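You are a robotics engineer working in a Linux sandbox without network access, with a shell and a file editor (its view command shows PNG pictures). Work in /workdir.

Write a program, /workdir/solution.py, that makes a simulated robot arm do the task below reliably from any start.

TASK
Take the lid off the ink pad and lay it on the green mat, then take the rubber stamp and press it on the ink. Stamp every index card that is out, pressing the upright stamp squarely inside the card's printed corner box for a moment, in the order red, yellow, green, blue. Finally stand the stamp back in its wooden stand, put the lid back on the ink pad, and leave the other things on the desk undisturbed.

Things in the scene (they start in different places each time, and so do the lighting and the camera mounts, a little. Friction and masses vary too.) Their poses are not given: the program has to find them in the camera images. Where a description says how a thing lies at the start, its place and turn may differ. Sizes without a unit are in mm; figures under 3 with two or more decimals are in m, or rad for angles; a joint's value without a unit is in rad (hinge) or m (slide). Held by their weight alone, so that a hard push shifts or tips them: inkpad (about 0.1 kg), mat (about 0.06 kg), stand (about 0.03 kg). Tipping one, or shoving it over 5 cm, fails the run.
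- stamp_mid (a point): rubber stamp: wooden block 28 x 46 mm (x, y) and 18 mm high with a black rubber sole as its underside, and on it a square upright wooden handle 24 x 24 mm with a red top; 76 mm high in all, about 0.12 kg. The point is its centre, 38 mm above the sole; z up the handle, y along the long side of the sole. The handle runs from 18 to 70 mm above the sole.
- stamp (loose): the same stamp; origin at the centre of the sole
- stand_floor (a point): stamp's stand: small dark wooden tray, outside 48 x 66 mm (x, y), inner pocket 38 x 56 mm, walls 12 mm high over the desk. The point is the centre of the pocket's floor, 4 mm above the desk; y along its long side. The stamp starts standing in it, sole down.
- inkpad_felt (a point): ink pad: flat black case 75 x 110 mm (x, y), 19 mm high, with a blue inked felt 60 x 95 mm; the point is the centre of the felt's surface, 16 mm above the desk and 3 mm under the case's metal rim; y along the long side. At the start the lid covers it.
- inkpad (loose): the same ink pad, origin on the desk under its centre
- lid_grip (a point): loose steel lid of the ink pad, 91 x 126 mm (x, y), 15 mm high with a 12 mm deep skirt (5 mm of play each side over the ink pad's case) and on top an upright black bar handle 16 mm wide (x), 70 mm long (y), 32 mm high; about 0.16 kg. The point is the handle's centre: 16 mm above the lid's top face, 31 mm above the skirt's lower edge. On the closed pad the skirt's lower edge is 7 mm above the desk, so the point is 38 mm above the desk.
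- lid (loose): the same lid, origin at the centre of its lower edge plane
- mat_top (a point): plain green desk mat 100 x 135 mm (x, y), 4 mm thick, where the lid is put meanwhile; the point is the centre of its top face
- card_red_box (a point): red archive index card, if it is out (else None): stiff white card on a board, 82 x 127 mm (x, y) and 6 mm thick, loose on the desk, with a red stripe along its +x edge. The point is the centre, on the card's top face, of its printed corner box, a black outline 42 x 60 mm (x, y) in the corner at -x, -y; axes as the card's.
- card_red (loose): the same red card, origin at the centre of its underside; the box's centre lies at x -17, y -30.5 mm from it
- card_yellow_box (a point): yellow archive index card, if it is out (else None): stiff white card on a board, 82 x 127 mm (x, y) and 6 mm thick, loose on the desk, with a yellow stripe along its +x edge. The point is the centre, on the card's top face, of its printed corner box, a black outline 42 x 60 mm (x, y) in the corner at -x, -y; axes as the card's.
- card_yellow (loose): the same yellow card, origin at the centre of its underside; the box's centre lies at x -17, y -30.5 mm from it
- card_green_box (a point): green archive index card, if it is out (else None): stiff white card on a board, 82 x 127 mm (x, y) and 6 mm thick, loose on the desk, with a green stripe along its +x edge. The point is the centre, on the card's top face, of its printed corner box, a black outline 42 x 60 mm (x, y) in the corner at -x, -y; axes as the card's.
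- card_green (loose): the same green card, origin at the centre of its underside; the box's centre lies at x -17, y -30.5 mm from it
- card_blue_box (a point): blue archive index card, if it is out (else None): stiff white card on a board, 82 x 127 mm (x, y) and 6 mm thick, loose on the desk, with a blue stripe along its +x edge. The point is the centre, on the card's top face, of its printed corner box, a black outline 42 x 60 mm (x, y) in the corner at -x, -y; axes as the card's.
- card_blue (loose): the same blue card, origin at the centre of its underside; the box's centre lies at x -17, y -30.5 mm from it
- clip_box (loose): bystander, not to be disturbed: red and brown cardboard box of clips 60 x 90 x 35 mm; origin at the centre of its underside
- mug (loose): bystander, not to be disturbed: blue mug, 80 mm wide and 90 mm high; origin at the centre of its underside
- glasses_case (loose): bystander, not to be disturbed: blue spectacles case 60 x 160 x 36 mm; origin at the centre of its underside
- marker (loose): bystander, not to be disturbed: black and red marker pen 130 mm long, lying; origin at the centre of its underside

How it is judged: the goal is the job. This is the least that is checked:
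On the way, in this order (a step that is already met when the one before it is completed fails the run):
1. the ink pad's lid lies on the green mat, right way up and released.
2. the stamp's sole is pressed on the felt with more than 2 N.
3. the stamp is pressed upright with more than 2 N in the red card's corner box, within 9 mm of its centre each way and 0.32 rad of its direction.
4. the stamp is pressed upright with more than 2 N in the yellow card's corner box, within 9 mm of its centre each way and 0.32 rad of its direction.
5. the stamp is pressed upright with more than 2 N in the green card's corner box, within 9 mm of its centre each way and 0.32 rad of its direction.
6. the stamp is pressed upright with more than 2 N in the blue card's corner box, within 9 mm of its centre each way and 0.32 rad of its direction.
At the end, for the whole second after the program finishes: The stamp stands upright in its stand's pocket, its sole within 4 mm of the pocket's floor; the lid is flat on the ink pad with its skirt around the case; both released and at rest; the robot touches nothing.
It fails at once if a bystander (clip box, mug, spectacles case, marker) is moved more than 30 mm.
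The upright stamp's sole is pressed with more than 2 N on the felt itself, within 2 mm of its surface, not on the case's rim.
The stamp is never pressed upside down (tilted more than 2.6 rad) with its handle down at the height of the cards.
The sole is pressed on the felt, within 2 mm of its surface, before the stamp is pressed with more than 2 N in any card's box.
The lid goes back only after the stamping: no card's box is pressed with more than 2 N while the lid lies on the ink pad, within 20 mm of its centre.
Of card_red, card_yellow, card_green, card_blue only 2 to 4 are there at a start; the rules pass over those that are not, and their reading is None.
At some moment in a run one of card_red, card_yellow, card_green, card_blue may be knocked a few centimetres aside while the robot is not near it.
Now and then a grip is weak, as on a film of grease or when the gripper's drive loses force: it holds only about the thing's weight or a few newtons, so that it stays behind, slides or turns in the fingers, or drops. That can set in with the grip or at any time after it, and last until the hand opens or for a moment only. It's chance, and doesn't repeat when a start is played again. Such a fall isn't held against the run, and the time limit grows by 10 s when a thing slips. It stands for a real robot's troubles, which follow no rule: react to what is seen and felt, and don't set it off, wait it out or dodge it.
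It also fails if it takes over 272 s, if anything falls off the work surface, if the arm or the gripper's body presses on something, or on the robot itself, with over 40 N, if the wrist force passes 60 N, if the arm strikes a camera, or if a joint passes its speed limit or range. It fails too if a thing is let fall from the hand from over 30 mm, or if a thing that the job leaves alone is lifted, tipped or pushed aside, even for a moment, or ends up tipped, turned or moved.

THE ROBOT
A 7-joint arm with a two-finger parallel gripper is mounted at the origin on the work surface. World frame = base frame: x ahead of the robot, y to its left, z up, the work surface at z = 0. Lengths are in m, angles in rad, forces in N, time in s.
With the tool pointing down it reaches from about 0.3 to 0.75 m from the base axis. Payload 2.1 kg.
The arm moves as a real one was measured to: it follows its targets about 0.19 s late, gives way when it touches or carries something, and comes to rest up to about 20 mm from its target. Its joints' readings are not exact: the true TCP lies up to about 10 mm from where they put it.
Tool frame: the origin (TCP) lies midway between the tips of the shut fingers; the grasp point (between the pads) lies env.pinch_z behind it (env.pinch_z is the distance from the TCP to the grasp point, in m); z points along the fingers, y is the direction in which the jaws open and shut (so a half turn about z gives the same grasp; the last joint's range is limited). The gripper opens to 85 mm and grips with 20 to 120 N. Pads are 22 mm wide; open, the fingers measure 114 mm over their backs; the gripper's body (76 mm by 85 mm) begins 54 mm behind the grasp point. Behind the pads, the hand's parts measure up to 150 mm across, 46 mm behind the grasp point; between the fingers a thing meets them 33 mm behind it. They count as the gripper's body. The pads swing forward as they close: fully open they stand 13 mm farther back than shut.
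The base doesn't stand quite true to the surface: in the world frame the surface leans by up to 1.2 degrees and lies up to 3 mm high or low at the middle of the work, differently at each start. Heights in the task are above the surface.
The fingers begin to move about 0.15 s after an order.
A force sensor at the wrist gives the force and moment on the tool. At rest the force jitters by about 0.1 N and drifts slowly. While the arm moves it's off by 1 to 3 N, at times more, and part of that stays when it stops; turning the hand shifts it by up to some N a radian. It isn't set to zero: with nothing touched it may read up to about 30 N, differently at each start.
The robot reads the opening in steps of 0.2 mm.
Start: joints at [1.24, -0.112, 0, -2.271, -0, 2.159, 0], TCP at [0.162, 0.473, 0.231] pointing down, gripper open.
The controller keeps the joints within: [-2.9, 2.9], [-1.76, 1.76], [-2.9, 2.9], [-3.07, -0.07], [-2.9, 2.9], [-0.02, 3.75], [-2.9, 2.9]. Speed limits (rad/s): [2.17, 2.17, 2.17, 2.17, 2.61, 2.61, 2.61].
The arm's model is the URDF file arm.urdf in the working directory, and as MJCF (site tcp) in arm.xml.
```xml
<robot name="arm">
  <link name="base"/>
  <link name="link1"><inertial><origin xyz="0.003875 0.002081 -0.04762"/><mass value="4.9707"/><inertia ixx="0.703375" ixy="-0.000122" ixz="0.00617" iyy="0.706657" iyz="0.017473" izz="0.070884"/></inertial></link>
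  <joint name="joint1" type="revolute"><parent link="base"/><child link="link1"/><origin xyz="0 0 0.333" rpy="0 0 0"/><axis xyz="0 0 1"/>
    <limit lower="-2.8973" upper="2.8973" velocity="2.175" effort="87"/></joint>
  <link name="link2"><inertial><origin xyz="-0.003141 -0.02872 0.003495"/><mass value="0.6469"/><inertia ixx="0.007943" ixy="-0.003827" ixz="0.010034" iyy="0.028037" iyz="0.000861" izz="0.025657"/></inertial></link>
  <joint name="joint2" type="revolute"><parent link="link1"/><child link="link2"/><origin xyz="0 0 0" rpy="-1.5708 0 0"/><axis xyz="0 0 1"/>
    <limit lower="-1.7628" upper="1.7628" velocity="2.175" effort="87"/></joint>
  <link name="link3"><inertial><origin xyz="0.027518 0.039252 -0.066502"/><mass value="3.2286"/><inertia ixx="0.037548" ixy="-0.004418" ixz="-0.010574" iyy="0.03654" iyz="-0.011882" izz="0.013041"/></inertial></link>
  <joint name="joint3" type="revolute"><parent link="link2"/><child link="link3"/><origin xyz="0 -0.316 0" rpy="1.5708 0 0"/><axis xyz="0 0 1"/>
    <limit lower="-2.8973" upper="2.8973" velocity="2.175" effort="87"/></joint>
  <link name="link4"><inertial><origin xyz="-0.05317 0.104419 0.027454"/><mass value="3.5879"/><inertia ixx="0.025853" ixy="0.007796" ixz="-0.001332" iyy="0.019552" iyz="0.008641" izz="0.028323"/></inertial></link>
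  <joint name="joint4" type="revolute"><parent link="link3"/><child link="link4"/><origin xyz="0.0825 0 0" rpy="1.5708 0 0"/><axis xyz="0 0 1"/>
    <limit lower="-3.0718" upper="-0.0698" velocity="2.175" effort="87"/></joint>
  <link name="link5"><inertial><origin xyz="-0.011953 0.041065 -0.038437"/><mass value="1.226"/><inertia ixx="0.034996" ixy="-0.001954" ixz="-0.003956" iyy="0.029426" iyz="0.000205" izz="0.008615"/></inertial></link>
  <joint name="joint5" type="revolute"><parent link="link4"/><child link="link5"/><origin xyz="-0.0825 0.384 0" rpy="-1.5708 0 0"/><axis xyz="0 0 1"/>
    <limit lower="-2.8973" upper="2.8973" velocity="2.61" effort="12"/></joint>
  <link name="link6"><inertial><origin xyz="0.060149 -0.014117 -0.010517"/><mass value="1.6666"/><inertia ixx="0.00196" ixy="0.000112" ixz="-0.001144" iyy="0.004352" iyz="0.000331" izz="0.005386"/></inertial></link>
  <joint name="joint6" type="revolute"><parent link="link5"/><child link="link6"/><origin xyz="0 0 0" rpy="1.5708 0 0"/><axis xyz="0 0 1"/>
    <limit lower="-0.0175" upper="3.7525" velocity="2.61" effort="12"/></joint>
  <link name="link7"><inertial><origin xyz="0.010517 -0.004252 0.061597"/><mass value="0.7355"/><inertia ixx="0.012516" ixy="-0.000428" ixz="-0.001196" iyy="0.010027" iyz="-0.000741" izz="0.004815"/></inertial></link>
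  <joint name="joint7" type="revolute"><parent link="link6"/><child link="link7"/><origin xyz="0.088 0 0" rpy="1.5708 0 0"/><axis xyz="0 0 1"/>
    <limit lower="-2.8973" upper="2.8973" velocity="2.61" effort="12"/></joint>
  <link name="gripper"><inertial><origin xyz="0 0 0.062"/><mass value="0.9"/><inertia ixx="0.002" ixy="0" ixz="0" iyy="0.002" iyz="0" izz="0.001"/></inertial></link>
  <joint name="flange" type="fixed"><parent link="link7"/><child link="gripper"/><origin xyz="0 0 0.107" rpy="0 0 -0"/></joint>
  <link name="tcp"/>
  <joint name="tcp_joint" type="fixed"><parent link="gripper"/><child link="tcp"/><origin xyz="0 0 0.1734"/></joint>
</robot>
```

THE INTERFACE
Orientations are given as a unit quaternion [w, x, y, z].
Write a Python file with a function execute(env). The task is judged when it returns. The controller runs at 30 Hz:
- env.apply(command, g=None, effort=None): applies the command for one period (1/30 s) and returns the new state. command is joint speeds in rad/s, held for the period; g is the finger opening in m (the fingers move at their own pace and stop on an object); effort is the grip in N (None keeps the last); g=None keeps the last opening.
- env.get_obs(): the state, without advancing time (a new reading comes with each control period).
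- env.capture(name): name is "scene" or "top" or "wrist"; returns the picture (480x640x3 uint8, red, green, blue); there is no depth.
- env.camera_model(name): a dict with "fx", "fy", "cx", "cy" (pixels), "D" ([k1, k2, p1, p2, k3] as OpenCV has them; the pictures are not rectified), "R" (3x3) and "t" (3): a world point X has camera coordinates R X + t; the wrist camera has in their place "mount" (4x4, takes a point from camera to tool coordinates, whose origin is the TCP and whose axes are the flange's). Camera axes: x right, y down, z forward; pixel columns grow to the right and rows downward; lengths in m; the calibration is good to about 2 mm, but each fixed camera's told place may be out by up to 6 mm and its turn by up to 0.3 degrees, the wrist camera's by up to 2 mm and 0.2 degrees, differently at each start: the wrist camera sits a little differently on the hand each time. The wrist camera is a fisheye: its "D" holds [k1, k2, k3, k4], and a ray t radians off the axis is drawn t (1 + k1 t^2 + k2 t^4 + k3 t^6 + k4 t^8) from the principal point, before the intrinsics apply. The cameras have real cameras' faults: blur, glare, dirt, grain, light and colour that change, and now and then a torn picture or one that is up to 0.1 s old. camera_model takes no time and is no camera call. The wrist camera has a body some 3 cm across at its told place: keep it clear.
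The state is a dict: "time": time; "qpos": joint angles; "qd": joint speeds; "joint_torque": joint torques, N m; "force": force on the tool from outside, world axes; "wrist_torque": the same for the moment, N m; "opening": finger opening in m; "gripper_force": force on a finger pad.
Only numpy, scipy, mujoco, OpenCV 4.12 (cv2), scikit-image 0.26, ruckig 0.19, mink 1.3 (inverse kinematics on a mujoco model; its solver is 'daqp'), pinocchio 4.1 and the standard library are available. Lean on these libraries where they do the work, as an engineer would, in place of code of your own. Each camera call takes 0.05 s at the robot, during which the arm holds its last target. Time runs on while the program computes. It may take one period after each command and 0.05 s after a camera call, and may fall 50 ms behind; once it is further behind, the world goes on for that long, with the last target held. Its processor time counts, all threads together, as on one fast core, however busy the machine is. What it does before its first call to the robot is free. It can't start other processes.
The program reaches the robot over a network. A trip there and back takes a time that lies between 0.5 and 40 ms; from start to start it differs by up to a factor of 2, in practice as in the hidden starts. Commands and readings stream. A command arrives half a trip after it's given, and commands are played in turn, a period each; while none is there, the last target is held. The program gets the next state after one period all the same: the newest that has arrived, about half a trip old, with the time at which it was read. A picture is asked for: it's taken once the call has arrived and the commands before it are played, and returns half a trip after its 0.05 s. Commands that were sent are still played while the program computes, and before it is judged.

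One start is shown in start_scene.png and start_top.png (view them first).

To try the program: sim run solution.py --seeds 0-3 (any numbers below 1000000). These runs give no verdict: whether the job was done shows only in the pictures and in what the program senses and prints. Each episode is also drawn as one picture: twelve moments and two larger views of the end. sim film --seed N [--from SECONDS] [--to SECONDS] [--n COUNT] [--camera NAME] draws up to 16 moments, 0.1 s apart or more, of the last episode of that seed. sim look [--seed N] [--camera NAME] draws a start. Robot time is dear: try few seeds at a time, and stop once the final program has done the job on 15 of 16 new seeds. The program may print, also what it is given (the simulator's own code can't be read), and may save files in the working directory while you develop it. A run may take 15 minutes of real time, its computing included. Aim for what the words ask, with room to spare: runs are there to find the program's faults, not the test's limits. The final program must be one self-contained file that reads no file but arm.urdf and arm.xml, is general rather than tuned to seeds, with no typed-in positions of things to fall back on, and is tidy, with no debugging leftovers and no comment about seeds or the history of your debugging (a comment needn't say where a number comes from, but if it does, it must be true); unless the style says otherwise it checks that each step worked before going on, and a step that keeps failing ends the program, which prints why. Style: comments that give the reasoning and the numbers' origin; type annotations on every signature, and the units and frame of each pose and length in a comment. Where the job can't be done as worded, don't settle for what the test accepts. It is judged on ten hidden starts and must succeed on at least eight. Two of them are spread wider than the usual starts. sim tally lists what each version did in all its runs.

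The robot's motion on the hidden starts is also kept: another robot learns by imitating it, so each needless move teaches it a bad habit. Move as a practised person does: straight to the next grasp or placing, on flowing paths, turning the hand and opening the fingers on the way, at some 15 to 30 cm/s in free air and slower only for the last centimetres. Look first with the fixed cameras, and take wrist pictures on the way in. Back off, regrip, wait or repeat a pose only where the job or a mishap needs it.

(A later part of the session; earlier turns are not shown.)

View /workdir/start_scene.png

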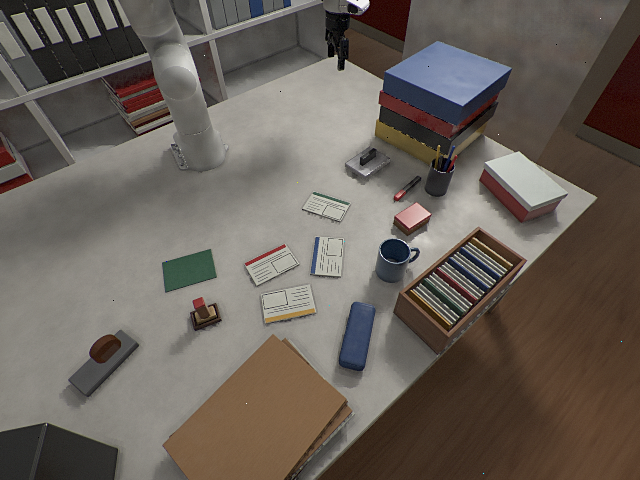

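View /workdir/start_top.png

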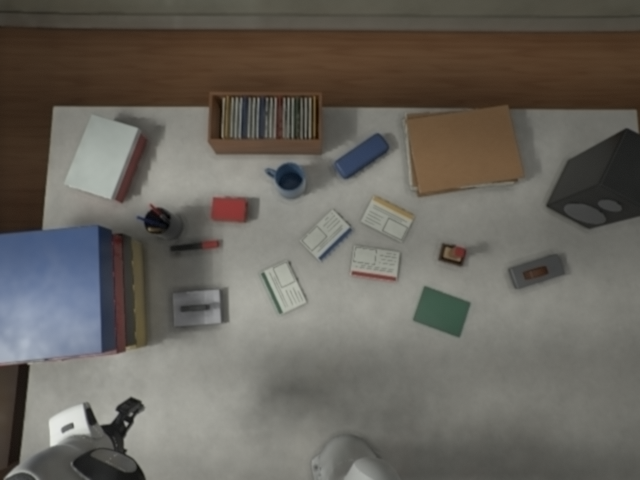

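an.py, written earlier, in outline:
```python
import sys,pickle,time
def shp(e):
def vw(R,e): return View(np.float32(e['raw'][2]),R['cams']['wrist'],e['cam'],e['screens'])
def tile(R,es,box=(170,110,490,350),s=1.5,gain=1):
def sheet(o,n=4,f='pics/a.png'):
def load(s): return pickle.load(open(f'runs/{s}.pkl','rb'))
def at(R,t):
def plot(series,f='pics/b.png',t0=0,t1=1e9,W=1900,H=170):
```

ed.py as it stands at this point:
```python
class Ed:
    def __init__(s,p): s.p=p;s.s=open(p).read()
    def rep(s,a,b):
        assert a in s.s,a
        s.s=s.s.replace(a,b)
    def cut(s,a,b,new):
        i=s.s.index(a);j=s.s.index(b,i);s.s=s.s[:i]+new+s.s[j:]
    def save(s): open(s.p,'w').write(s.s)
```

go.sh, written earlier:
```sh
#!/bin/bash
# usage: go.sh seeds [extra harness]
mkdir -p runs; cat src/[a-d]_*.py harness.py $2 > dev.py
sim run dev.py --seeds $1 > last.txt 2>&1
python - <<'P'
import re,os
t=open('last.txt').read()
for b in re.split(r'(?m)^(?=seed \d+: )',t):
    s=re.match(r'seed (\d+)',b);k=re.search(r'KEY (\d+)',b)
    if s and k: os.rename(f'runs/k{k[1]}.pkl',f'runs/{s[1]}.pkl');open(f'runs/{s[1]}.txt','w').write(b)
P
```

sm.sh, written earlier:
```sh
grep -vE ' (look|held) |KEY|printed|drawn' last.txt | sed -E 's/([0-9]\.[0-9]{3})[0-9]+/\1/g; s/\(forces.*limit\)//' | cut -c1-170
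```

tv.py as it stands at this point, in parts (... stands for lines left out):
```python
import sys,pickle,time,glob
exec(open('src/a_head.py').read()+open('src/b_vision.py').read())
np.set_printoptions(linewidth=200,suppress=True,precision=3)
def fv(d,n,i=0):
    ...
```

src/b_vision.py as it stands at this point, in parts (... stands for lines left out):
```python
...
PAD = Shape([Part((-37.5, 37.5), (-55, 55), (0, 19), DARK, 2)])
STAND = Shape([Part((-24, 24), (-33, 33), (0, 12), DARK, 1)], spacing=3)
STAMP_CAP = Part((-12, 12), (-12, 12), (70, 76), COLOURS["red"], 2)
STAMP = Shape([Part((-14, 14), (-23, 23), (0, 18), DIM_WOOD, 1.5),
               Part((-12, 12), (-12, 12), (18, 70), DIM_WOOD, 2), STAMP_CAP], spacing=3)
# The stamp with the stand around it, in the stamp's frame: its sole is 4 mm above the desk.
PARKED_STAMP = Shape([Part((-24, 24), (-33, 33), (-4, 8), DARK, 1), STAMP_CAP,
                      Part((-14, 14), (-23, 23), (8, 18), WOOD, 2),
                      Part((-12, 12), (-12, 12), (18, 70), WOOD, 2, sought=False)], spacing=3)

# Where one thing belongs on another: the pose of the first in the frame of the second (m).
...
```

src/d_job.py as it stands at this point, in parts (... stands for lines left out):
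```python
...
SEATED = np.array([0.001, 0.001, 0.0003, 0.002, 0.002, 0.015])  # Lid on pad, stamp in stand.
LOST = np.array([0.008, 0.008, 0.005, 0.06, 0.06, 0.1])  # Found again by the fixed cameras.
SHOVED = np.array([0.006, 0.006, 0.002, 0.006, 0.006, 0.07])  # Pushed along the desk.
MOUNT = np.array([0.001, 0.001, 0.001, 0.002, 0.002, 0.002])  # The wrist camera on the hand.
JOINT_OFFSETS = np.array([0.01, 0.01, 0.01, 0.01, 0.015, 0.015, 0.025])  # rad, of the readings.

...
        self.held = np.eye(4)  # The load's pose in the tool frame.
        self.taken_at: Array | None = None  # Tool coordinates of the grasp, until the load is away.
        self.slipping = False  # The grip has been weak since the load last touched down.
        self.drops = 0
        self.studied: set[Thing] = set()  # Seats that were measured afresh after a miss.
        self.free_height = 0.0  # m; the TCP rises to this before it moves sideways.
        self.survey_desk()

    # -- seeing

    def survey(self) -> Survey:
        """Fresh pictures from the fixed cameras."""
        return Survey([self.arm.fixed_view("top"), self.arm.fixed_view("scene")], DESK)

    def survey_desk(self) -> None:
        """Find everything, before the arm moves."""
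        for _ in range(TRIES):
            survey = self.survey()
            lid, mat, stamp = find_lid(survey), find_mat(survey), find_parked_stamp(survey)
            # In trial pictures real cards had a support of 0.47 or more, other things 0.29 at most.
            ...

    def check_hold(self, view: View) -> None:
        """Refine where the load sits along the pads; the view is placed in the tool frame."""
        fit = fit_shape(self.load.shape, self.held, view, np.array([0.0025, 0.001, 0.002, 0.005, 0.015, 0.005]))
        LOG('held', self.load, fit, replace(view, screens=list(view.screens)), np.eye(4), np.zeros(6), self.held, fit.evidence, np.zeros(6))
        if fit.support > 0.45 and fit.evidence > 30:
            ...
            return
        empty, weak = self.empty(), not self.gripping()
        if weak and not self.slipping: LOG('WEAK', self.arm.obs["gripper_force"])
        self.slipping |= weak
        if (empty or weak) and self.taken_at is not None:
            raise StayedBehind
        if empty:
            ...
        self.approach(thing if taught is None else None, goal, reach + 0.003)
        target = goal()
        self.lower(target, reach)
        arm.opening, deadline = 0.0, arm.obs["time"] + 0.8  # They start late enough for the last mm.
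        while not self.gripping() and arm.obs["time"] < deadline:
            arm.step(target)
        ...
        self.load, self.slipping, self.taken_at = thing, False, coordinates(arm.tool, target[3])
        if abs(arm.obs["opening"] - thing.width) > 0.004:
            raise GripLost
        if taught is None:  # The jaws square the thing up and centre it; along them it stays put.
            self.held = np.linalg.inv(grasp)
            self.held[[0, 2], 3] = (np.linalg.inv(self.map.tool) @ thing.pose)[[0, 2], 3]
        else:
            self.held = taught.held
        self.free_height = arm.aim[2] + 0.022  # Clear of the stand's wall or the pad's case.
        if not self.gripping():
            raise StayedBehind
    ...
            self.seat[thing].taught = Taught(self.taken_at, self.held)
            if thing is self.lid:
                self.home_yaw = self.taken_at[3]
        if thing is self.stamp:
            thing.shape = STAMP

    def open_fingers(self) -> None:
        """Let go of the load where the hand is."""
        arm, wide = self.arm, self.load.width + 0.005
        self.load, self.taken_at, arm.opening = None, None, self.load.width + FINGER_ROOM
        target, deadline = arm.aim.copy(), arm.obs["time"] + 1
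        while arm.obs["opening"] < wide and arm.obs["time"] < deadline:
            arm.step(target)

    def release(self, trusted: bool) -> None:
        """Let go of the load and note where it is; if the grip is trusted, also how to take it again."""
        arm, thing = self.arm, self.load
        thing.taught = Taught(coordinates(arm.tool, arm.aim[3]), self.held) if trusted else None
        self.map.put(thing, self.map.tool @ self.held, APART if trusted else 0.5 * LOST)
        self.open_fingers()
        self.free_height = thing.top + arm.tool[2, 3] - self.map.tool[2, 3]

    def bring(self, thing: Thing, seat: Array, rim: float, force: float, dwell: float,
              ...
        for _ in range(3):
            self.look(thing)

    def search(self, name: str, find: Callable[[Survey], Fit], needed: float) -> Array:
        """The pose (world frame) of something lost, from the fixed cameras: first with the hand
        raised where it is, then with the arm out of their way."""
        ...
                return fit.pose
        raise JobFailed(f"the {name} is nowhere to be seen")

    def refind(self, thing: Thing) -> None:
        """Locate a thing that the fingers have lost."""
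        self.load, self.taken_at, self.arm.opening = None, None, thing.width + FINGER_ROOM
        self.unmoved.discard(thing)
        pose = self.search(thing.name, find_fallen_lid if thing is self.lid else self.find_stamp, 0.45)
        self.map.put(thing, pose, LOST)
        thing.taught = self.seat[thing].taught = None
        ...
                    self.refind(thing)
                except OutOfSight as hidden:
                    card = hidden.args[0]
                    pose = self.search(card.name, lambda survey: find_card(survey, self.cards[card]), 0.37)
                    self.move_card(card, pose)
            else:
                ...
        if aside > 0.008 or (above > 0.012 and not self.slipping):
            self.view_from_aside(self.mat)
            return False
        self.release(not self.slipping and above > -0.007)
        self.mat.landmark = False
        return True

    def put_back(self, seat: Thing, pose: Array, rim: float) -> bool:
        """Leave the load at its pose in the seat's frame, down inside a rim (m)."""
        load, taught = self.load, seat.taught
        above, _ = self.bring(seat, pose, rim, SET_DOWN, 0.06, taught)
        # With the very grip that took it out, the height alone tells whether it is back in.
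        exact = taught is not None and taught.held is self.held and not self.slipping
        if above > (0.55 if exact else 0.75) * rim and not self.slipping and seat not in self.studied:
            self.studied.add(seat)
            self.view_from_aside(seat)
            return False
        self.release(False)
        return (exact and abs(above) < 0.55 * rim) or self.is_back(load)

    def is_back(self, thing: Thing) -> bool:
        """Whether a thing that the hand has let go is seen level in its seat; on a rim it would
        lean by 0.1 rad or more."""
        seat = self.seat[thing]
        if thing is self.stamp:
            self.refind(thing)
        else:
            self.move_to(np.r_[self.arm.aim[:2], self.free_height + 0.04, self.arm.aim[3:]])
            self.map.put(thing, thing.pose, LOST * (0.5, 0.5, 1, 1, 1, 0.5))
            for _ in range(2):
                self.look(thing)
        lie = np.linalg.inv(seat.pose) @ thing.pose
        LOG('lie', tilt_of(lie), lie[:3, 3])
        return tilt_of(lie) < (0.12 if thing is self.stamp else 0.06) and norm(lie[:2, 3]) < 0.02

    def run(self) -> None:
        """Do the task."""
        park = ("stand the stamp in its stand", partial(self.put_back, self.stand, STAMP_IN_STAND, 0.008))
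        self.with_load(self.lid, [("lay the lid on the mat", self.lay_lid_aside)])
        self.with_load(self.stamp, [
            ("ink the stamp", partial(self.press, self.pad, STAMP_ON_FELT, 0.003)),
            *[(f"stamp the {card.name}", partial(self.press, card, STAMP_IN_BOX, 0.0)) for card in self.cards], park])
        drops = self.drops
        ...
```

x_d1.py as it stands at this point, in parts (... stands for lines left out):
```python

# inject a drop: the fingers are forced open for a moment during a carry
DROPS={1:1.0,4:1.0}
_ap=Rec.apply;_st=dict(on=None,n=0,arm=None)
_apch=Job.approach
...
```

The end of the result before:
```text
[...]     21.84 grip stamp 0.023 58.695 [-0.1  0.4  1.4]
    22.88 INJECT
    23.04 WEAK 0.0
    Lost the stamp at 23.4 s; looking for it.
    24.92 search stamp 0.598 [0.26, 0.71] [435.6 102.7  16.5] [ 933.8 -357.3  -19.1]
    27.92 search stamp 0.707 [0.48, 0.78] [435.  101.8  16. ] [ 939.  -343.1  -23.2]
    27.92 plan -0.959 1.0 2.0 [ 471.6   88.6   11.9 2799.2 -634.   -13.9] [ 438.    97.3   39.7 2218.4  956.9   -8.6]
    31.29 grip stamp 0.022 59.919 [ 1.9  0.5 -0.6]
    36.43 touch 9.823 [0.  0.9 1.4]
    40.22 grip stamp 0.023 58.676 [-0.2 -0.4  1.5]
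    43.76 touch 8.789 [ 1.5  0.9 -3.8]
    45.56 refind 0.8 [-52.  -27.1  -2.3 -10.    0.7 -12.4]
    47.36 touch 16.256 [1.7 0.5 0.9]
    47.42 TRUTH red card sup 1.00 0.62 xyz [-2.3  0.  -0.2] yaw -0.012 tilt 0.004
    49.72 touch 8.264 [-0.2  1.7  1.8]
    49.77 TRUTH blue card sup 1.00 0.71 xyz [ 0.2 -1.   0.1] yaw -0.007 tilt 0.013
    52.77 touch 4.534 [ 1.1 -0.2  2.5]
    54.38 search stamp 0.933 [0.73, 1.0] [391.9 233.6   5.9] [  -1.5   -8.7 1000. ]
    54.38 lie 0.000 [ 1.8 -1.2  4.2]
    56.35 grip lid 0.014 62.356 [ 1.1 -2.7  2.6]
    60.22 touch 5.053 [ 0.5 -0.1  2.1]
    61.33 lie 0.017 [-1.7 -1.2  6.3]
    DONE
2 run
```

```bash
cd /workdir; sed -n '/39.59/,$p' runs/3.txt | cut -c1-120; python - <<'E'
from an import *
R=load(3)
ts=sorted({e['t'] for e in R['ev'] if e['t']>40})
o=[tile(R,at(R,t),(215,120,455,360),1.33) for t in ts]
P=R['pics'];o+=[cv2.resize(P[-3][2][240:360,180:300],o[0].shape[1::-1],interpolation=2),cv2.resize(P[-2][2][120:360,215:455],o[0].shape[1::-1])]
sheet(o,6);motion(R,t0=19)
E
ls -t pics | head -4
```

View /workdir/pics/a.png

View /workdir/pics/b.png

```text
    39.59 TRUTH green card sup 0.88 0.33 xyz [ 1.  -2.  -0.3] yaw -0.009 tilt 0.009
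    40.64 held stamp 0.07 [-1.2, 0.9, 0.9, 0.9, 5.5, -0.1] chi 30 sp 0.0 v 0
    40.64 look stand 0.94 [1.7, -1.1, 2.4, -0.7, -0.4, -0.5] chi 0 sp 6.0 v 275
    40.96 held stamp 0.13 [-1.3, 0.7, 1.2, 0.3, 6.2, 0.0] chi 35 sp 0.0 v 0
    40.96 look stand 0.86 [0.1, 0.4, 1.3, 0.6, -0.3, -2.7] chi 0 sp 3.8 v 151
    41.83 touch 5.472722413791787 [0.3 0.  9.8]
    43.38 held stamp 0.06 [-1.4, 0.8, 1.4, 0.7, 6.1, 0.0] chi 34 sp 0.0 v 0
    43.38 look green card 0.00 [-0.2, -0.1, 0.1, -0.1, -0.0, -0.3] chi 0 sp 2.7 v 60
    43.38 look stand 1.00 [2.5, -1.7, -0.2, 0.3, 0.4, -16.7] chi 0 sp 7.1 v 60
    43.46 held stamp 0.06 [-1.4, 0.8, 1.3, 0.7, 6.1, 0.0] chi 33 sp 0.0 v 0
    43.46 look green card 0.00 [-0.2, -0.1, 0.1, -0.1, -0.0, -0.2] chi 0 sp 2.5 v 27
    43.46 look stand 1.00 [0.4, -0.6, 0.2, 0.2, 0.2, -2.2] chi 0 sp 3.1 v 27
    43.55 held stamp 0.09 [-1.5, 0.8, 1.3, 0.7, 6.1, 0.0] chi 35 sp 0.0 v 0
    43.55 look stand 1.00 [0.2, -0.4, 0.6, -0.2, 0.2, -0.2] chi 0 sp 2.6 v 3
    Could not stand the stamp in its stand at 43.5 s; trying again.
    43.97 held stamp 0.03 [-1.4, 0.7, 1.2, 0.5, 6.4, 0.0] chi 31 sp 0.0 v 0
    43.97 look stand 1.00 [0.2, -0.5, 1.4, -0.2, -0.1, -1.0] chi 0 sp 3.8 v 115
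    44.38 held stamp 0.31 [-1.3, 0.7, 1.0, 0.3, 5.6, 0.1] chi 37 sp 0.0 v 0
    44.38 look stand 0.83 [0.5, 0.6, 1.8, 0.2, -0.0, 2.8] chi 0 sp 4.1 v 133
    45.18 touch 4.8513027672030375 [-0.5  0.6  9.3]
    46.75 search stamp 0.3948131651208445 [0.41, 0.35] [ 468.3 -470.3   16.1] [ 469.3 -882.5  -30.8]
    51.00 search stamp 0.662171103737571 [0.75, 0.41] [ 665.7 -288.3    5.3] [  9.6  70.1 997.5]
    51.00 lie 0.08161376261491286 [ -3.3 -15.6   7.1]
    55.84 grip lid 0.014508 63.603830337524414 [ 0.4 -0.3  1.4]
    58.23 held lid 0.57 [1.8, 1.0, 2.5, 0.5, 6.3, 0.5] chi 57 sp 0.0 v 0
    58.23 look yellow card 0.33 [0.2, 0.8, -0.8, -2.6, 1.4, 8.7] chi 1 sp 7.7 v 274
    58.23 look green card 0.00 [2.0, 4.1, -0.7, -0.7, 0.1, -0.9] chi 1 sp 7.2 v 274
    58.23 look ink pad 0.00 [0.0, 0.0, 0.0, 0.0, 0.0, 0.0] chi 0 sp 7.6 v 274
    58.58 held lid 0.65 [1.1, 1.0, 2.7, 0.6, 6.6, 0.2] chi 59 sp 0.0 v 0
    58.58 look yellow card 1.00 [0.6, 1.4, -0.9, 3.6, 1.4, 11.7] chi 2 sp 4.7 v 137
    58.58 look ink pad 0.00 [0.0, 0.0, 0.0, 0.0, 0.0, 0.0] chi 0 sp 2.6 v 137
    59.48 touch 4.478332050026015 [ 0.4 -0.1  6.7]
    60.50 look yellow card 1.00 [-0.5, -0.6, 1.7, -2.2, 3.5, -0.4] chi 1 sp 2.7 v 10
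    60.50 look lid 0.87 [1.5, 0.2, -3.3, -8.5, 8.6, -7.4] chi 0 sp 5.0 v 10
    60.58 look lid 0.91 [-0.1, 0.3, -1.4, 1.9, 4.3, 1.4] chi 0 sp 2.8 v 1
    60.58 lie 0.012060558991204588 [ 2.1  0.4 10.6]
    DONE
    KEY 3104831
b.png
a.png
film_52_7.png
film_52_3.png
```

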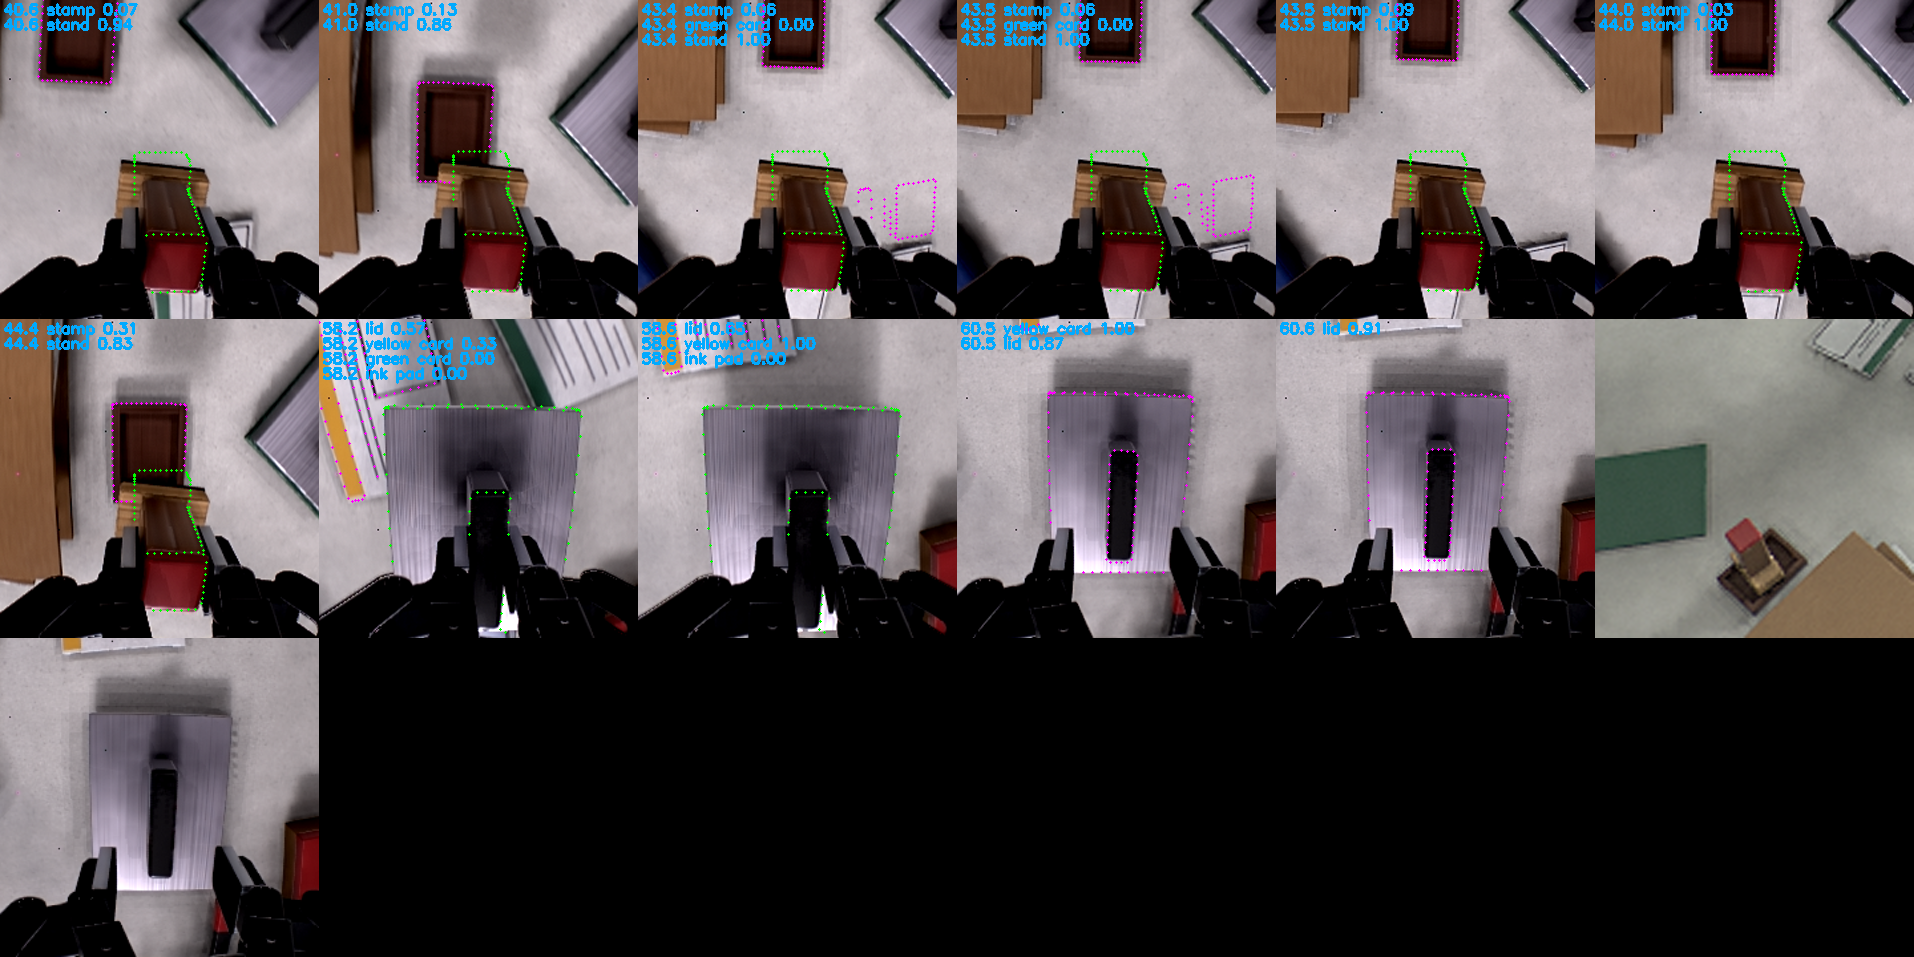

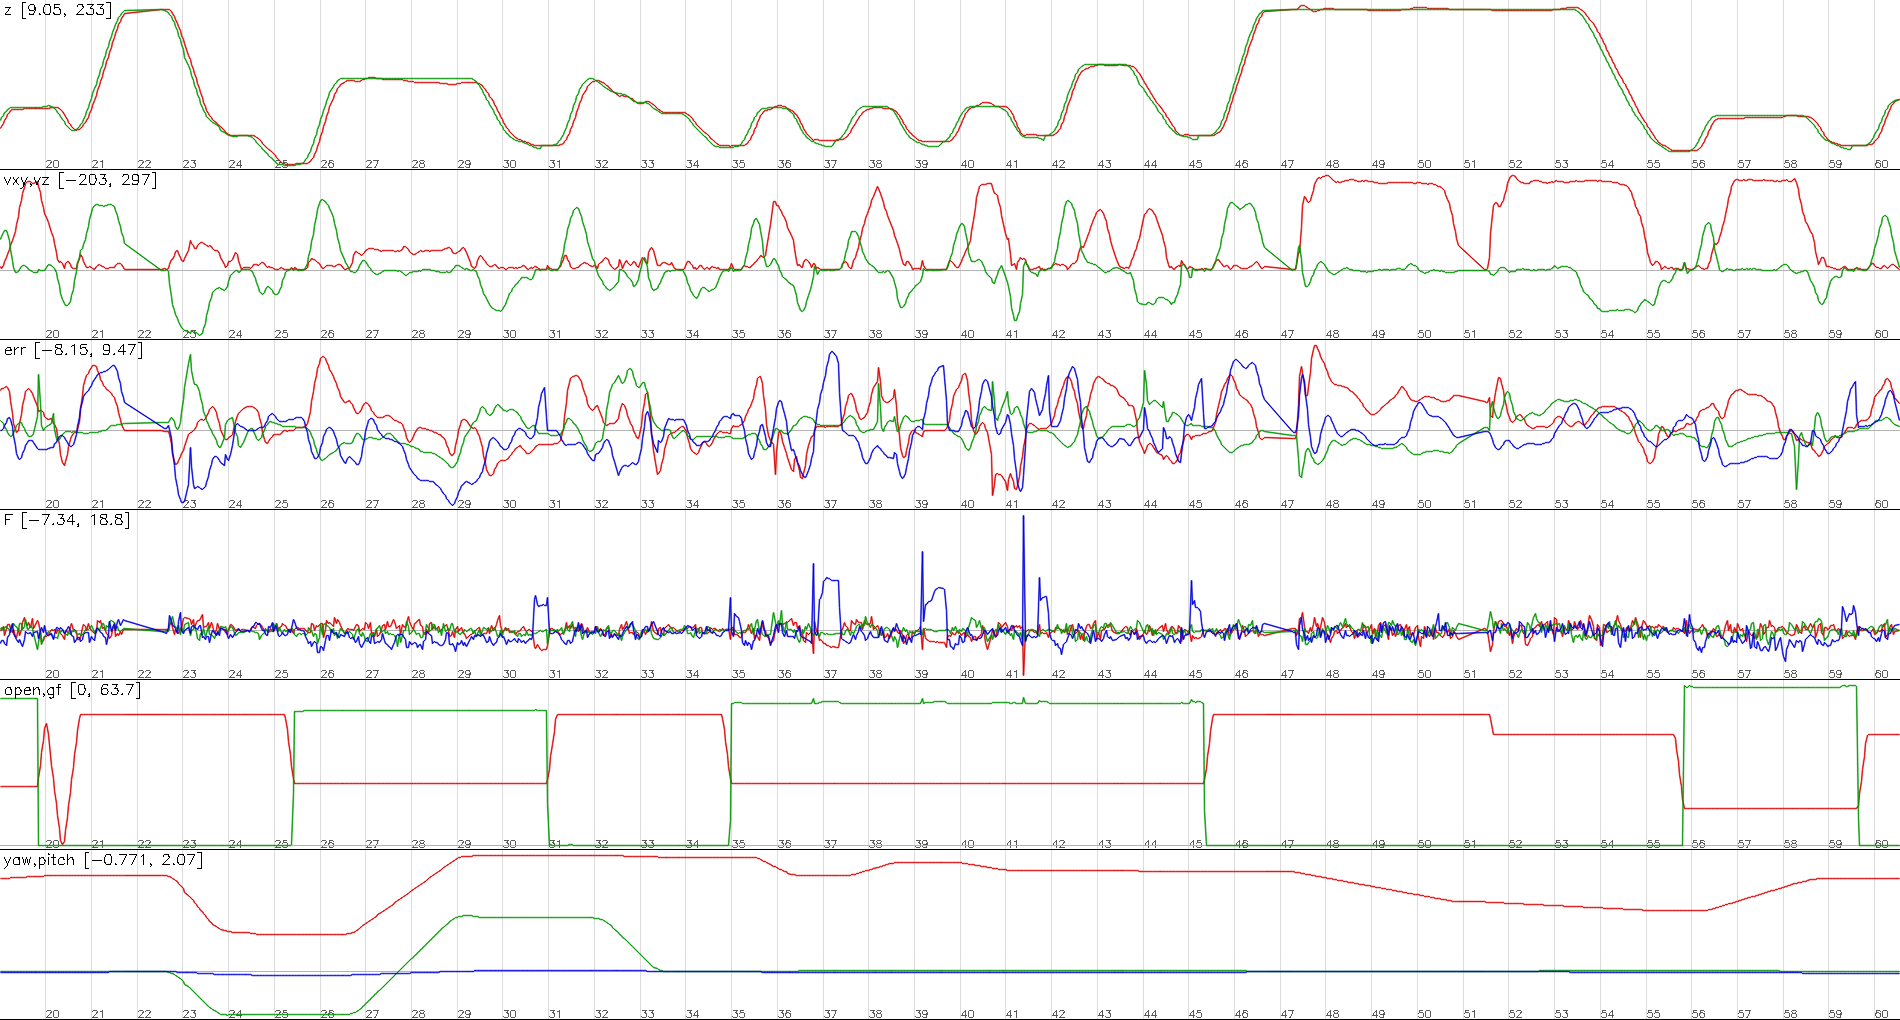

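```bash
cd /workdir; python - <<'E'
from ed import Ed
e=Ed('src/b_vision.py')
e.cut("STAMP = Shape(","# The stamp with the stand",'''STAMP_BASE = Part((-14, 14), (-23, 23), (0, 18), DIM_WOOD, 1.5)
STAMP_HANDLE = Part((-12, 12), (-12, 12), (18, 70), DIM_WOOD, 2)
STAMP = Shape([STAMP_BASE, STAMP_HANDLE, STAMP_CAP], spacing=3)
STAMP_BLOCK = Shape([STAMP_BASE, replace(STAMP_HANDLE, sought=False)], spacing=1.5)  # Shows which way it faces.
''')
e.rep("Part((-12, 12), (-12, 12), (18, 70), WOOD, 2, sought=False)]","replace(STAMP_HANDLE, contrast=WOOD, sought=False)]")
e.save()
e=Ed('src/d_job.py')
e.rep("        self.drops = 0\n","        self.exact_grip = True  # The load sits in the fingers just as when it left its seat.\n        self.drops = 0\n")
e.cut("        if taught is None:  # The jaws","        self.free_height = arm.aim[2] + 0.022",'''        # The jaws square the thing up and centre it; along them it stays where it was.
        if taught is None:
            self.held, found = np.linalg.inv(grasp), np.linalg.inv(self.map.tool) @ thing.pose
        else:
            self.held, found = taught.held.copy(), np.linalg.inv(arm.tool) @ tool_pose(taught.at) @ taught.held
        self.held[[0, 2], 3] = found[[0, 2], 3]
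        self.exact_grip = thing in self.unmoved or taught is not None
''')
e.rep('''        arm.opening, deadline = 0.0, arm''','''        deadline = arm.obs["time"] + 0.4
        while norm(arm.tool[:2, 3] - target[:2]) > 0.002 and arm.obs["time"] < deadline:
            arm.step(target)
        arm.opening, deadline = 0.0, arm''')
e.rep("        self.slipping |= weak\n","        if weak:\n            self.slipping, self.exact_grip = True, False\n")
e.rep('''        if thing is self.stamp:
            thing.shape = STAMP

''','''        if thing is self.stamp:
            has_fallen, thing.shape = thing.shape is STAMP and self.drops > 0, STAMP
            if has_fallen:
                self.check_facing()

    def check_facing(self) -> None:
        """Lift the stamp and see which way its block lies: from afar a quarter turn hardly shows."""
        self.move_to(self.arm.aim + np.r_[0, 0, 0.06, 0, 0, 0])
        self.taken_at, self.free_height = None, -np.inf
        options, evidence = [self.held, self.held @ turn("z", np.pi / 2)], np.zeros(2)
        for _ in range(2):
            view = self.picture()
            view = replace(view, pose=self.map.mount, screens=view.screens[:1])
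            evidence += [fit_shape(STAMP_BLOCK, held, view, IN_HAND).evidence for held in options]
        LOG('facing', evidence / 1e3)
        self.held = options[evidence.argmax()]

''')
e.rep("view, np.array([0.0025, 0.001, 0.002, 0.005, 0.015, 0.005]))","view, IN_HAND)")
e.rep("MOUNT = np","IN_HAND = np.array([0.0025, 0.001, 0.002, 0.005, 0.015, 0.005])  # The load, in tool axes.\nMOUNT = np")
e.cut("    def search(self","    def refind(",'''    def search(self, name: str, find: Callable[[Survey], Fit]) -> Array:
        """The pose (world frame) of something lost: first from all cameras with the hand raised
        where it is, then from the fixed ones with the arm out of their way."""
        aim, self.free_height = self.arm.aim, 0.14
        for attempt in range(TRIES):
            self.move_to(self.start if attempt else np.r_[aim[:2], 0.2, aim[3], 0, 0])
            views = [] if attempt else [self.picture()]
            fit = find(Survey([*views, self.arm.fixed_view("top"), self.arm.fixed_view("scene")], DESK))
            LOG('search', name, fit.support, [round(f.support, 2) for f in fit.each], fit.pose[:3, 3], fit.pose[:3, 2])
            if any(one.support > 0.65 - 0.05 * attempt for one in fit.each):
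                return fit.pose
        raise JobFailed(f"the {name} is nowhere to be seen")

''')
e.rep("self.find_stamp, 0.45)","self.find_stamp)");e.rep("self.cards[card]), 0.37)","self.cards[card]))")
e.cut("    def survey(self)","    def survey_desk","")
e.rep("survey = self.survey()",'survey = Survey([self.arm.fixed_view("top"), self.arm.fixed_view("scene")], DESK)')
e.rep("        self.release(not self.slipping and above > -0.007)","        self.held[2, 3] += 0.6 * np.clip(above, -0.007, 0.007) * (not self.slipping)\n        self.release(not self.slipping and above > -0.007)")
e.cut("    def put_back(self","    def run(self",'''    def put_back(self, seat: Thing, pose: Array, rim: float) -> bool:
        """Leave the load at its pose in the seat's frame, down inside a rim (m)."""
        load = self.load
        above, _ = self.bring(seat, pose, rim, SET_DOWN, 0.06, seat.taught)
        # The height tells whether it is in, unless it has just slid in the fingers.
        seated = abs(above) < (0.55 if self.exact_grip else 0.45) * rim and not self.slipping
        if above > 0.7 * rim and not self.slipping and seat not in self.studied:
            self.studied.add(seat)
            self.view_from_aside(seat)
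            return False
        self.release(False)
        return seated or self.is_back(load)

    def is_back(self, thing: Thing) -> bool:
        """Whether a thing that the hand has let go is seen to be in its seat."""
        if thing is self.stamp:
            self.refind(thing)
            return thing.shape is PARKED_STAMP
        self.move_to(np.r_[self.arm.aim[:2], self.free_height + 0.04, self.arm.aim[3:]])
        self.map.put(thing, thing.pose, LOST)
        for _ in range(2):
            self.look(thing)
        lie = np.linalg.inv(self.pad.pose) @ thing.pose
        LOG('lie', tilt_of(lie), lie[:3, 3])
        if tilt_of(lie) < 0.06 and norm(lie[:2, 3]) < 0.015:  # On the rim it leans by 0.1 rad or more.
            return True
        self.pad.taught = None
        self.studied.discard(self.pad)
        return False

''')
e.save()
E
sed 's/{1:1.0,4:1.0}/{3:1.2,7:1.0}/' x_d1.py > x_d2.py; ./go.sh 3 x_d1.py; sh sm.sh | tail -22;  ./go.sh 5,8,9 x_d2.py; sh sm.sh
```

```text
    14.97 grip stamp 0.023 58.294 [0.6 0.6 2.3]
    15.24 WEAK 25.086
    The grip on the stamp is weak at 15.2 s; gripping anew.
    15.88 grip stamp 0.023 58.669 [ 1.1  0.8 -1.1]
    16.74 facing [61.8 44.7]
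    17.77 INJECT
    17.94 WEAK 0.0
    Lost the stamp at 18.3 s; looking for it.
    19.90 search stamp 0.923 [0.73, 0.81, 1.0] [627.5 -58.    4.3] [ -3.  -85.  996.4]
    22.30 grip stamp 0.023 58.678 [-1.  -1.   1.2]
    23.18 facing [97.  55.5]
    25.51 WEAK 14.622
    25.91 touch 8.977 [-0.3  1.5 -2.1]
    28.42 touch 8.017 [-1.   0.1  0.7]
    28.47 TRUTH yellow card sup 1.00 0.21 xyz [ 0.1 -1.2  0.2] yaw -0.006 tilt 0.006
    30.77 touch 8.572 [-0.5  0.3 -0.2]
    30.82 TRUTH green card sup 1.00 0.86 xyz [-0.4 -1.1 -0.4] yaw -0.012 tilt 0.004
    33.26 touch 6.139 [-0.5  0.4  1.7]
    36.06 grip lid 0.014 63.633 [0.9 0.2 1.6]
    40.00 touch 4.234 [ 0.2 -0.1  1.2]
    DONE
1 run
seed 5: stopped at 95.15 s: the program stopped with an error, or used up its computing time (95.15 s, 5.32 s of it while the program computed)
  peaks : {'wrist_N': 17.94, 'joint_speed': 0.91}
    5.04 grip lid 0.014 62.181 [-0.5 -0.3  1.2]
    8.67 touch 20.983 [2.  0.1 4.9]
    11.57 grip stamp 0.023 58.355 [1.  0.5 1.1]
    15.49 touch 8.833 [ 0.3  1.2 -3.6]
    16.73 INJECT
    16.89 WEAK 2.460
    Lost the stamp at 17.4 s; looking for it.
    18.62 search stamp 0.628 [0.41, 0.0, 0.84] [424.4   3.4   2.9] [ 17.4  16.9 999.7]
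    22.06 grip stamp 0.0 0.0 [-0.  -0.5  0.9]
    Lost the stamp at 22.1 s; looking for it.
    23.38 search stamp 0.747 [0.77, 0.0, 0.93] [438.2  -8.3  26. ] [-794.5  575.9 -192.7]
    23.38 plan 0.785 -1.0 2.0 [ 411.1   11.5   12.6 2506.7  979.3  -10.6] [ 399.7  -46.8   31.   999.5 -795.4   16.1]
    26.63 grip stamp 0.023 59.489 [-0.4 -0.3 -0.7]
    32.24 touch 13.718 [-1.2 -0.4 -0.3]
    35.77 grip stamp 0.023 58.790 [-0.1  1.6  0.2]
    36.64 facing [100.   27.3]
    39.08 touch 8.321 [-1.4  0.1 -2. ]
    39.13 TRUTH red card sup 0.83 0.47 xyz [-4.3  2.1 -2.8] yaw -0.033 tilt 0.014
    42.31 touch 7.823 [-0.9  0.1  1.2]
    42.36 TRUTH yellow card sup 0.67 0.62 xyz [-1.3  2.6  1.7] yaw -0.006 tilt 0.011
    44.89 touch 8.103 [-0.   0.7  0.3]
    44.94 TRUTH blue card sup 0.76 0.48 xyz [-0.3  2.5  1.9] yaw -0.017 tilt 0.012
    45.98 INJECT
    46.14 WEAK 1.977e-06
    Traceback (most recent call last):
      File "/workdir/dev.py", line 1571, in execute
        pickle.dump(dict(ev=EV,tr=TR,pics=r.pics,cams={n:env.camera_model(n) for n in('top','scene','wrist')}),open('runs/k%s.pkl'%k,'wb'))
        ~~~~~~~~~~~^^^^^^^^^^^^^^^^^^^^^^^^^^^^^^^^^^^^^^^^^^^^^^^^^^^^^^^^^^^^^^^^^^^^^^^^^^^^^^^^^^^^^^^^^^^^^^^^^^^^^^^^^^^^^^^^^^^^^^^^
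    OSError: [Errno 27] File too large
    Lost the stamp at 46.5 s; looking for it.
    47.82 search stamp 0.607 [0.35, 0.02, 0.82] [544.9 131.8  18.4] [814.4 579.6 -27.9]
    47.82 plan -0.959 -1.0 2.0 [  576.6   154.2    14.4 -2526.   -638.8     5. ] [  376.3   182.2    39.9 -1566.1   979.9   -15.2]
    52.78 grip stamp 0.022 59.379 [ 2.7  1.  -0.3]
    58.09 touch 9.894 [ 1.4 -1.7  0.9]
    61.91 grip stamp 0.023 60.069 [-1.1  0.2  1.2]
    62.78 facing [14.9 96. ]
    66.08 touch 6.708 [ 0.5  0.9 13.3]
    Could not stand the stamp in its stand at 67.8 s; trying again.
    69.57 touch 6.785 [-0.4  0.9 14.2]
    71.06 search stamp 0.457 [0.5, 0.26, 0.49] [563.7 200.5   4.2] [   5.    -6.2 1000. ]
    73.63 search stamp 0.549 [0.09, 0.7] [515.8 226.3  25.6] [ 893.2 -407.8 -189.3]
    Could not stand the stamp in its stand at 73.6 s; trying again.
    73.63 plan -0.959 1.0 2.0 [ 548.4  211.8   11.1 2732.  -801.1  -32. ] [ 382.3  178.6   37.9 2442.1  938.1  -15.9]
    76.98 blocked
    77.72 grip stamp 0.026 37.041 [1.6 1.5 5.5]
    77.75 WEAK 5.941
    Lost the stamp at 77.8 s; looking for it.
    80.24 search stamp 0.561 [0.7, 0.4, 0.18] [560.6 206.7  14.5] [-271.  -960.1  -69. ]
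    80.24 plan -0.959 1.0 2.0 [ 549.4  170.3    7.5 1254.7 -678.8   71.3] [ 379.5  180.    41.5 2442.8  934.6  -14.9]
    83.67 grip stamp 0.027 61.028 [-1.1 -1.  -0.6]
    89.17 touch 10.532 [-1.1  0.1 -3.8]
    92.89 grip stamp 0.028 57.959 [ 0.1 -0.7  1.3]
    Lost the stamp at 92.9 s; looking for it.
    94.25 search stamp 0.680 [0.61, 0.01, 0.86] [373.6 186.7   4.1] [-16.4  19.5 999.7]
    Stopped: could not stand the stamp in its stand in 5 tries.
seed 8: ran (38.95 s, 1.86 s of it while the program computed)
  peaks : {'wrist_N': 9.77, 'joint_speed': 0.66}
    5.12 grip lid 0.014 60.385 [0.1 0.6 1.5]
    5.38 WEAK 21.126
    The grip on the lid is weak at 5.4 s; gripping anew.
    5.98 grip lid 0.014 60.256 [ 0.5  0.2 -2. ]
    8.65 WEAK 20.091
    9.91 touch 4.336 [-0.7 -0.9  4.7]
    14.57 grip stamp 0.023 58.721 [ 0.3 -0.2  1.6]
    15.80 INJECT
    15.98 WEAK 0.0
    16.68 touch 8.476 [ 2.3 -1.  10.7]
    20.33 touch 9.445 [-0.  -0.1  2.1]
    20.38 TRUTH red card sup 0.96 0.24 xyz [ 0.1  1.2 -0.1] yaw -0.001 tilt 0.006
    23.02 touch 7.574 [-0.3 -0.6  0.1]
    23.07 TRUTH green card sup 0.92 0.28 xyz [-2.7 -3.  -0.6] yaw -0.011 tilt 0.001
    24.43 refind 0.989 [ 6.3 72.   1.2  3.7 -5.4 -2. ]
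    26.18 touch 8.304 [0.9 0.4 0.2]
    26.23 TRUTH blue card sup 0.91 0.27 xyz [-1.6 -0.5 -0.4] yaw -0.002 tilt 0.003
    27.27 INJECT
    27.43 WEAK 3.233
    Lost the stamp at 27.8 s; looking for it.
    29.25 search stamp 0.533 [0.8, 0.0, 0.0] [429.8 271.7  33.8] [ 905.1  394.3 -158.9]
    29.25 plan -0.959 1.0 2.0 [ 463.1  286.3   19.9 3552.8 -770.5   -0.6] [ 375.2  276.4   34.9 2659.5  957.    11.1]
    33.80 blocked
    34.60 grip stamp 0.0 2.063 [1.2 2.2 2.2]
    Lost the stamp at 34.6 s; looking for it.
    37.02 search stamp 0.668 [0.73, 0.52, 0.58] [ 681.6 -195.7   13.9] [881.5 470.5 -39.3]
    Stopped: the arm cannot reach the fallen stamp in a way that would stand it up.
seed 9: ran (53.79 s, 2.43 s of it while the program computed)
  peaks : {'wrist_N': 16.24, 'joint_speed': 0.96}
    3.47 grip lid 0.014 60.827 [-0.4  0.2  1.1]
    5.83 touch 5.508 [-0.3 -0.2 -0.6]
    10.06 grip stamp 0.023 58.683 [ 0.3 -0.3  1.4]
    13.39 touch 9.722 [ 1.7 -0.5  1.5]
    14.62 INJECT
    14.79 WEAK 0.090
    Lost the stamp at 15.1 s; looking for it.
    16.40 search stamp 0.663 [0.0, 0.61, 0.84] [447.  -16.6  30.9] [ -55.1  978.7 -197.9]
    16.40 plan 0.785 -1.0 2.0 [ 445.1   16.7   17.3 1624.2  984.7   -3.9] [ 357.2 -139.2   37.4  752.  -777.3    1.8]
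    20.06 grip stamp 0.023 58.749 [0.1 0.6 0.1]
    25.47 touch 15.244 [-0.9 -0.1  1.7]
    28.97 grip stamp 0.023 58.714 [0.2 1.2 0.2]
    29.83 facing [80.   9.2]
    32.38 touch 8.494 [-0.1  1.8 -0.2]
    32.42 TRUTH red card sup 1.00 0.74 xyz [ 0.8  1.  -0.2] yaw -0.016 tilt 0.002
    35.42 touch 7.564 [-0.9  0.1 -0.5]
    35.48 TRUTH yellow card sup 1.00 1.00 xyz [-0.4  1.5 -0.9] yaw 0.005 tilt 0.009
    38.05 touch 9.282 [ 0.8 -0.6 -0.9]
    38.10 TRUTH green card sup 1.00 0.21 xyz [-3.1 -0.5 -1.1] yaw -0.004 tilt 0.001
    39.18 INJECT
    39.35 WEAK 0.0
    Lost the stamp at 39.7 s; looking for it.
    40.83 search stamp 0.617 [0.89, 0.03, 0.13] [ 660.1 -199.9    3.9] [ 13.1   4.7 999.9]
    44.39 grip stamp 0.0 0.0 [ 0.2 -0.1  1.6]
    Lost the stamp at 44.4 s; looking for it.
    45.75 search stamp 0.579 [0.0, 0.0, 0.87] [487.5  79.5  16.8] [-994.7 -102.2  -10.3]
    45.75 plan -1.134 -1.0 2.0 [ 445.8   75.2   11.3  103.5 -446.6   -2.7] [  319.8   213.2    45.4 -1452.2  1132.6   -31.5]
    49.75 grip stamp -0.0 0.292 [-0.1 -2.  -3.4]
    Lost the stamp at 49.8 s; looking for it.
    51.88 search stamp 0.512 [0.7, 0.27, 0.01] [ 490.2 -468.7   13.7] [ 206.7 -977.1  -51.4]
    Stopped: the arm cannot reach the fallen stamp in a way that would stand it up.
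3 run
```

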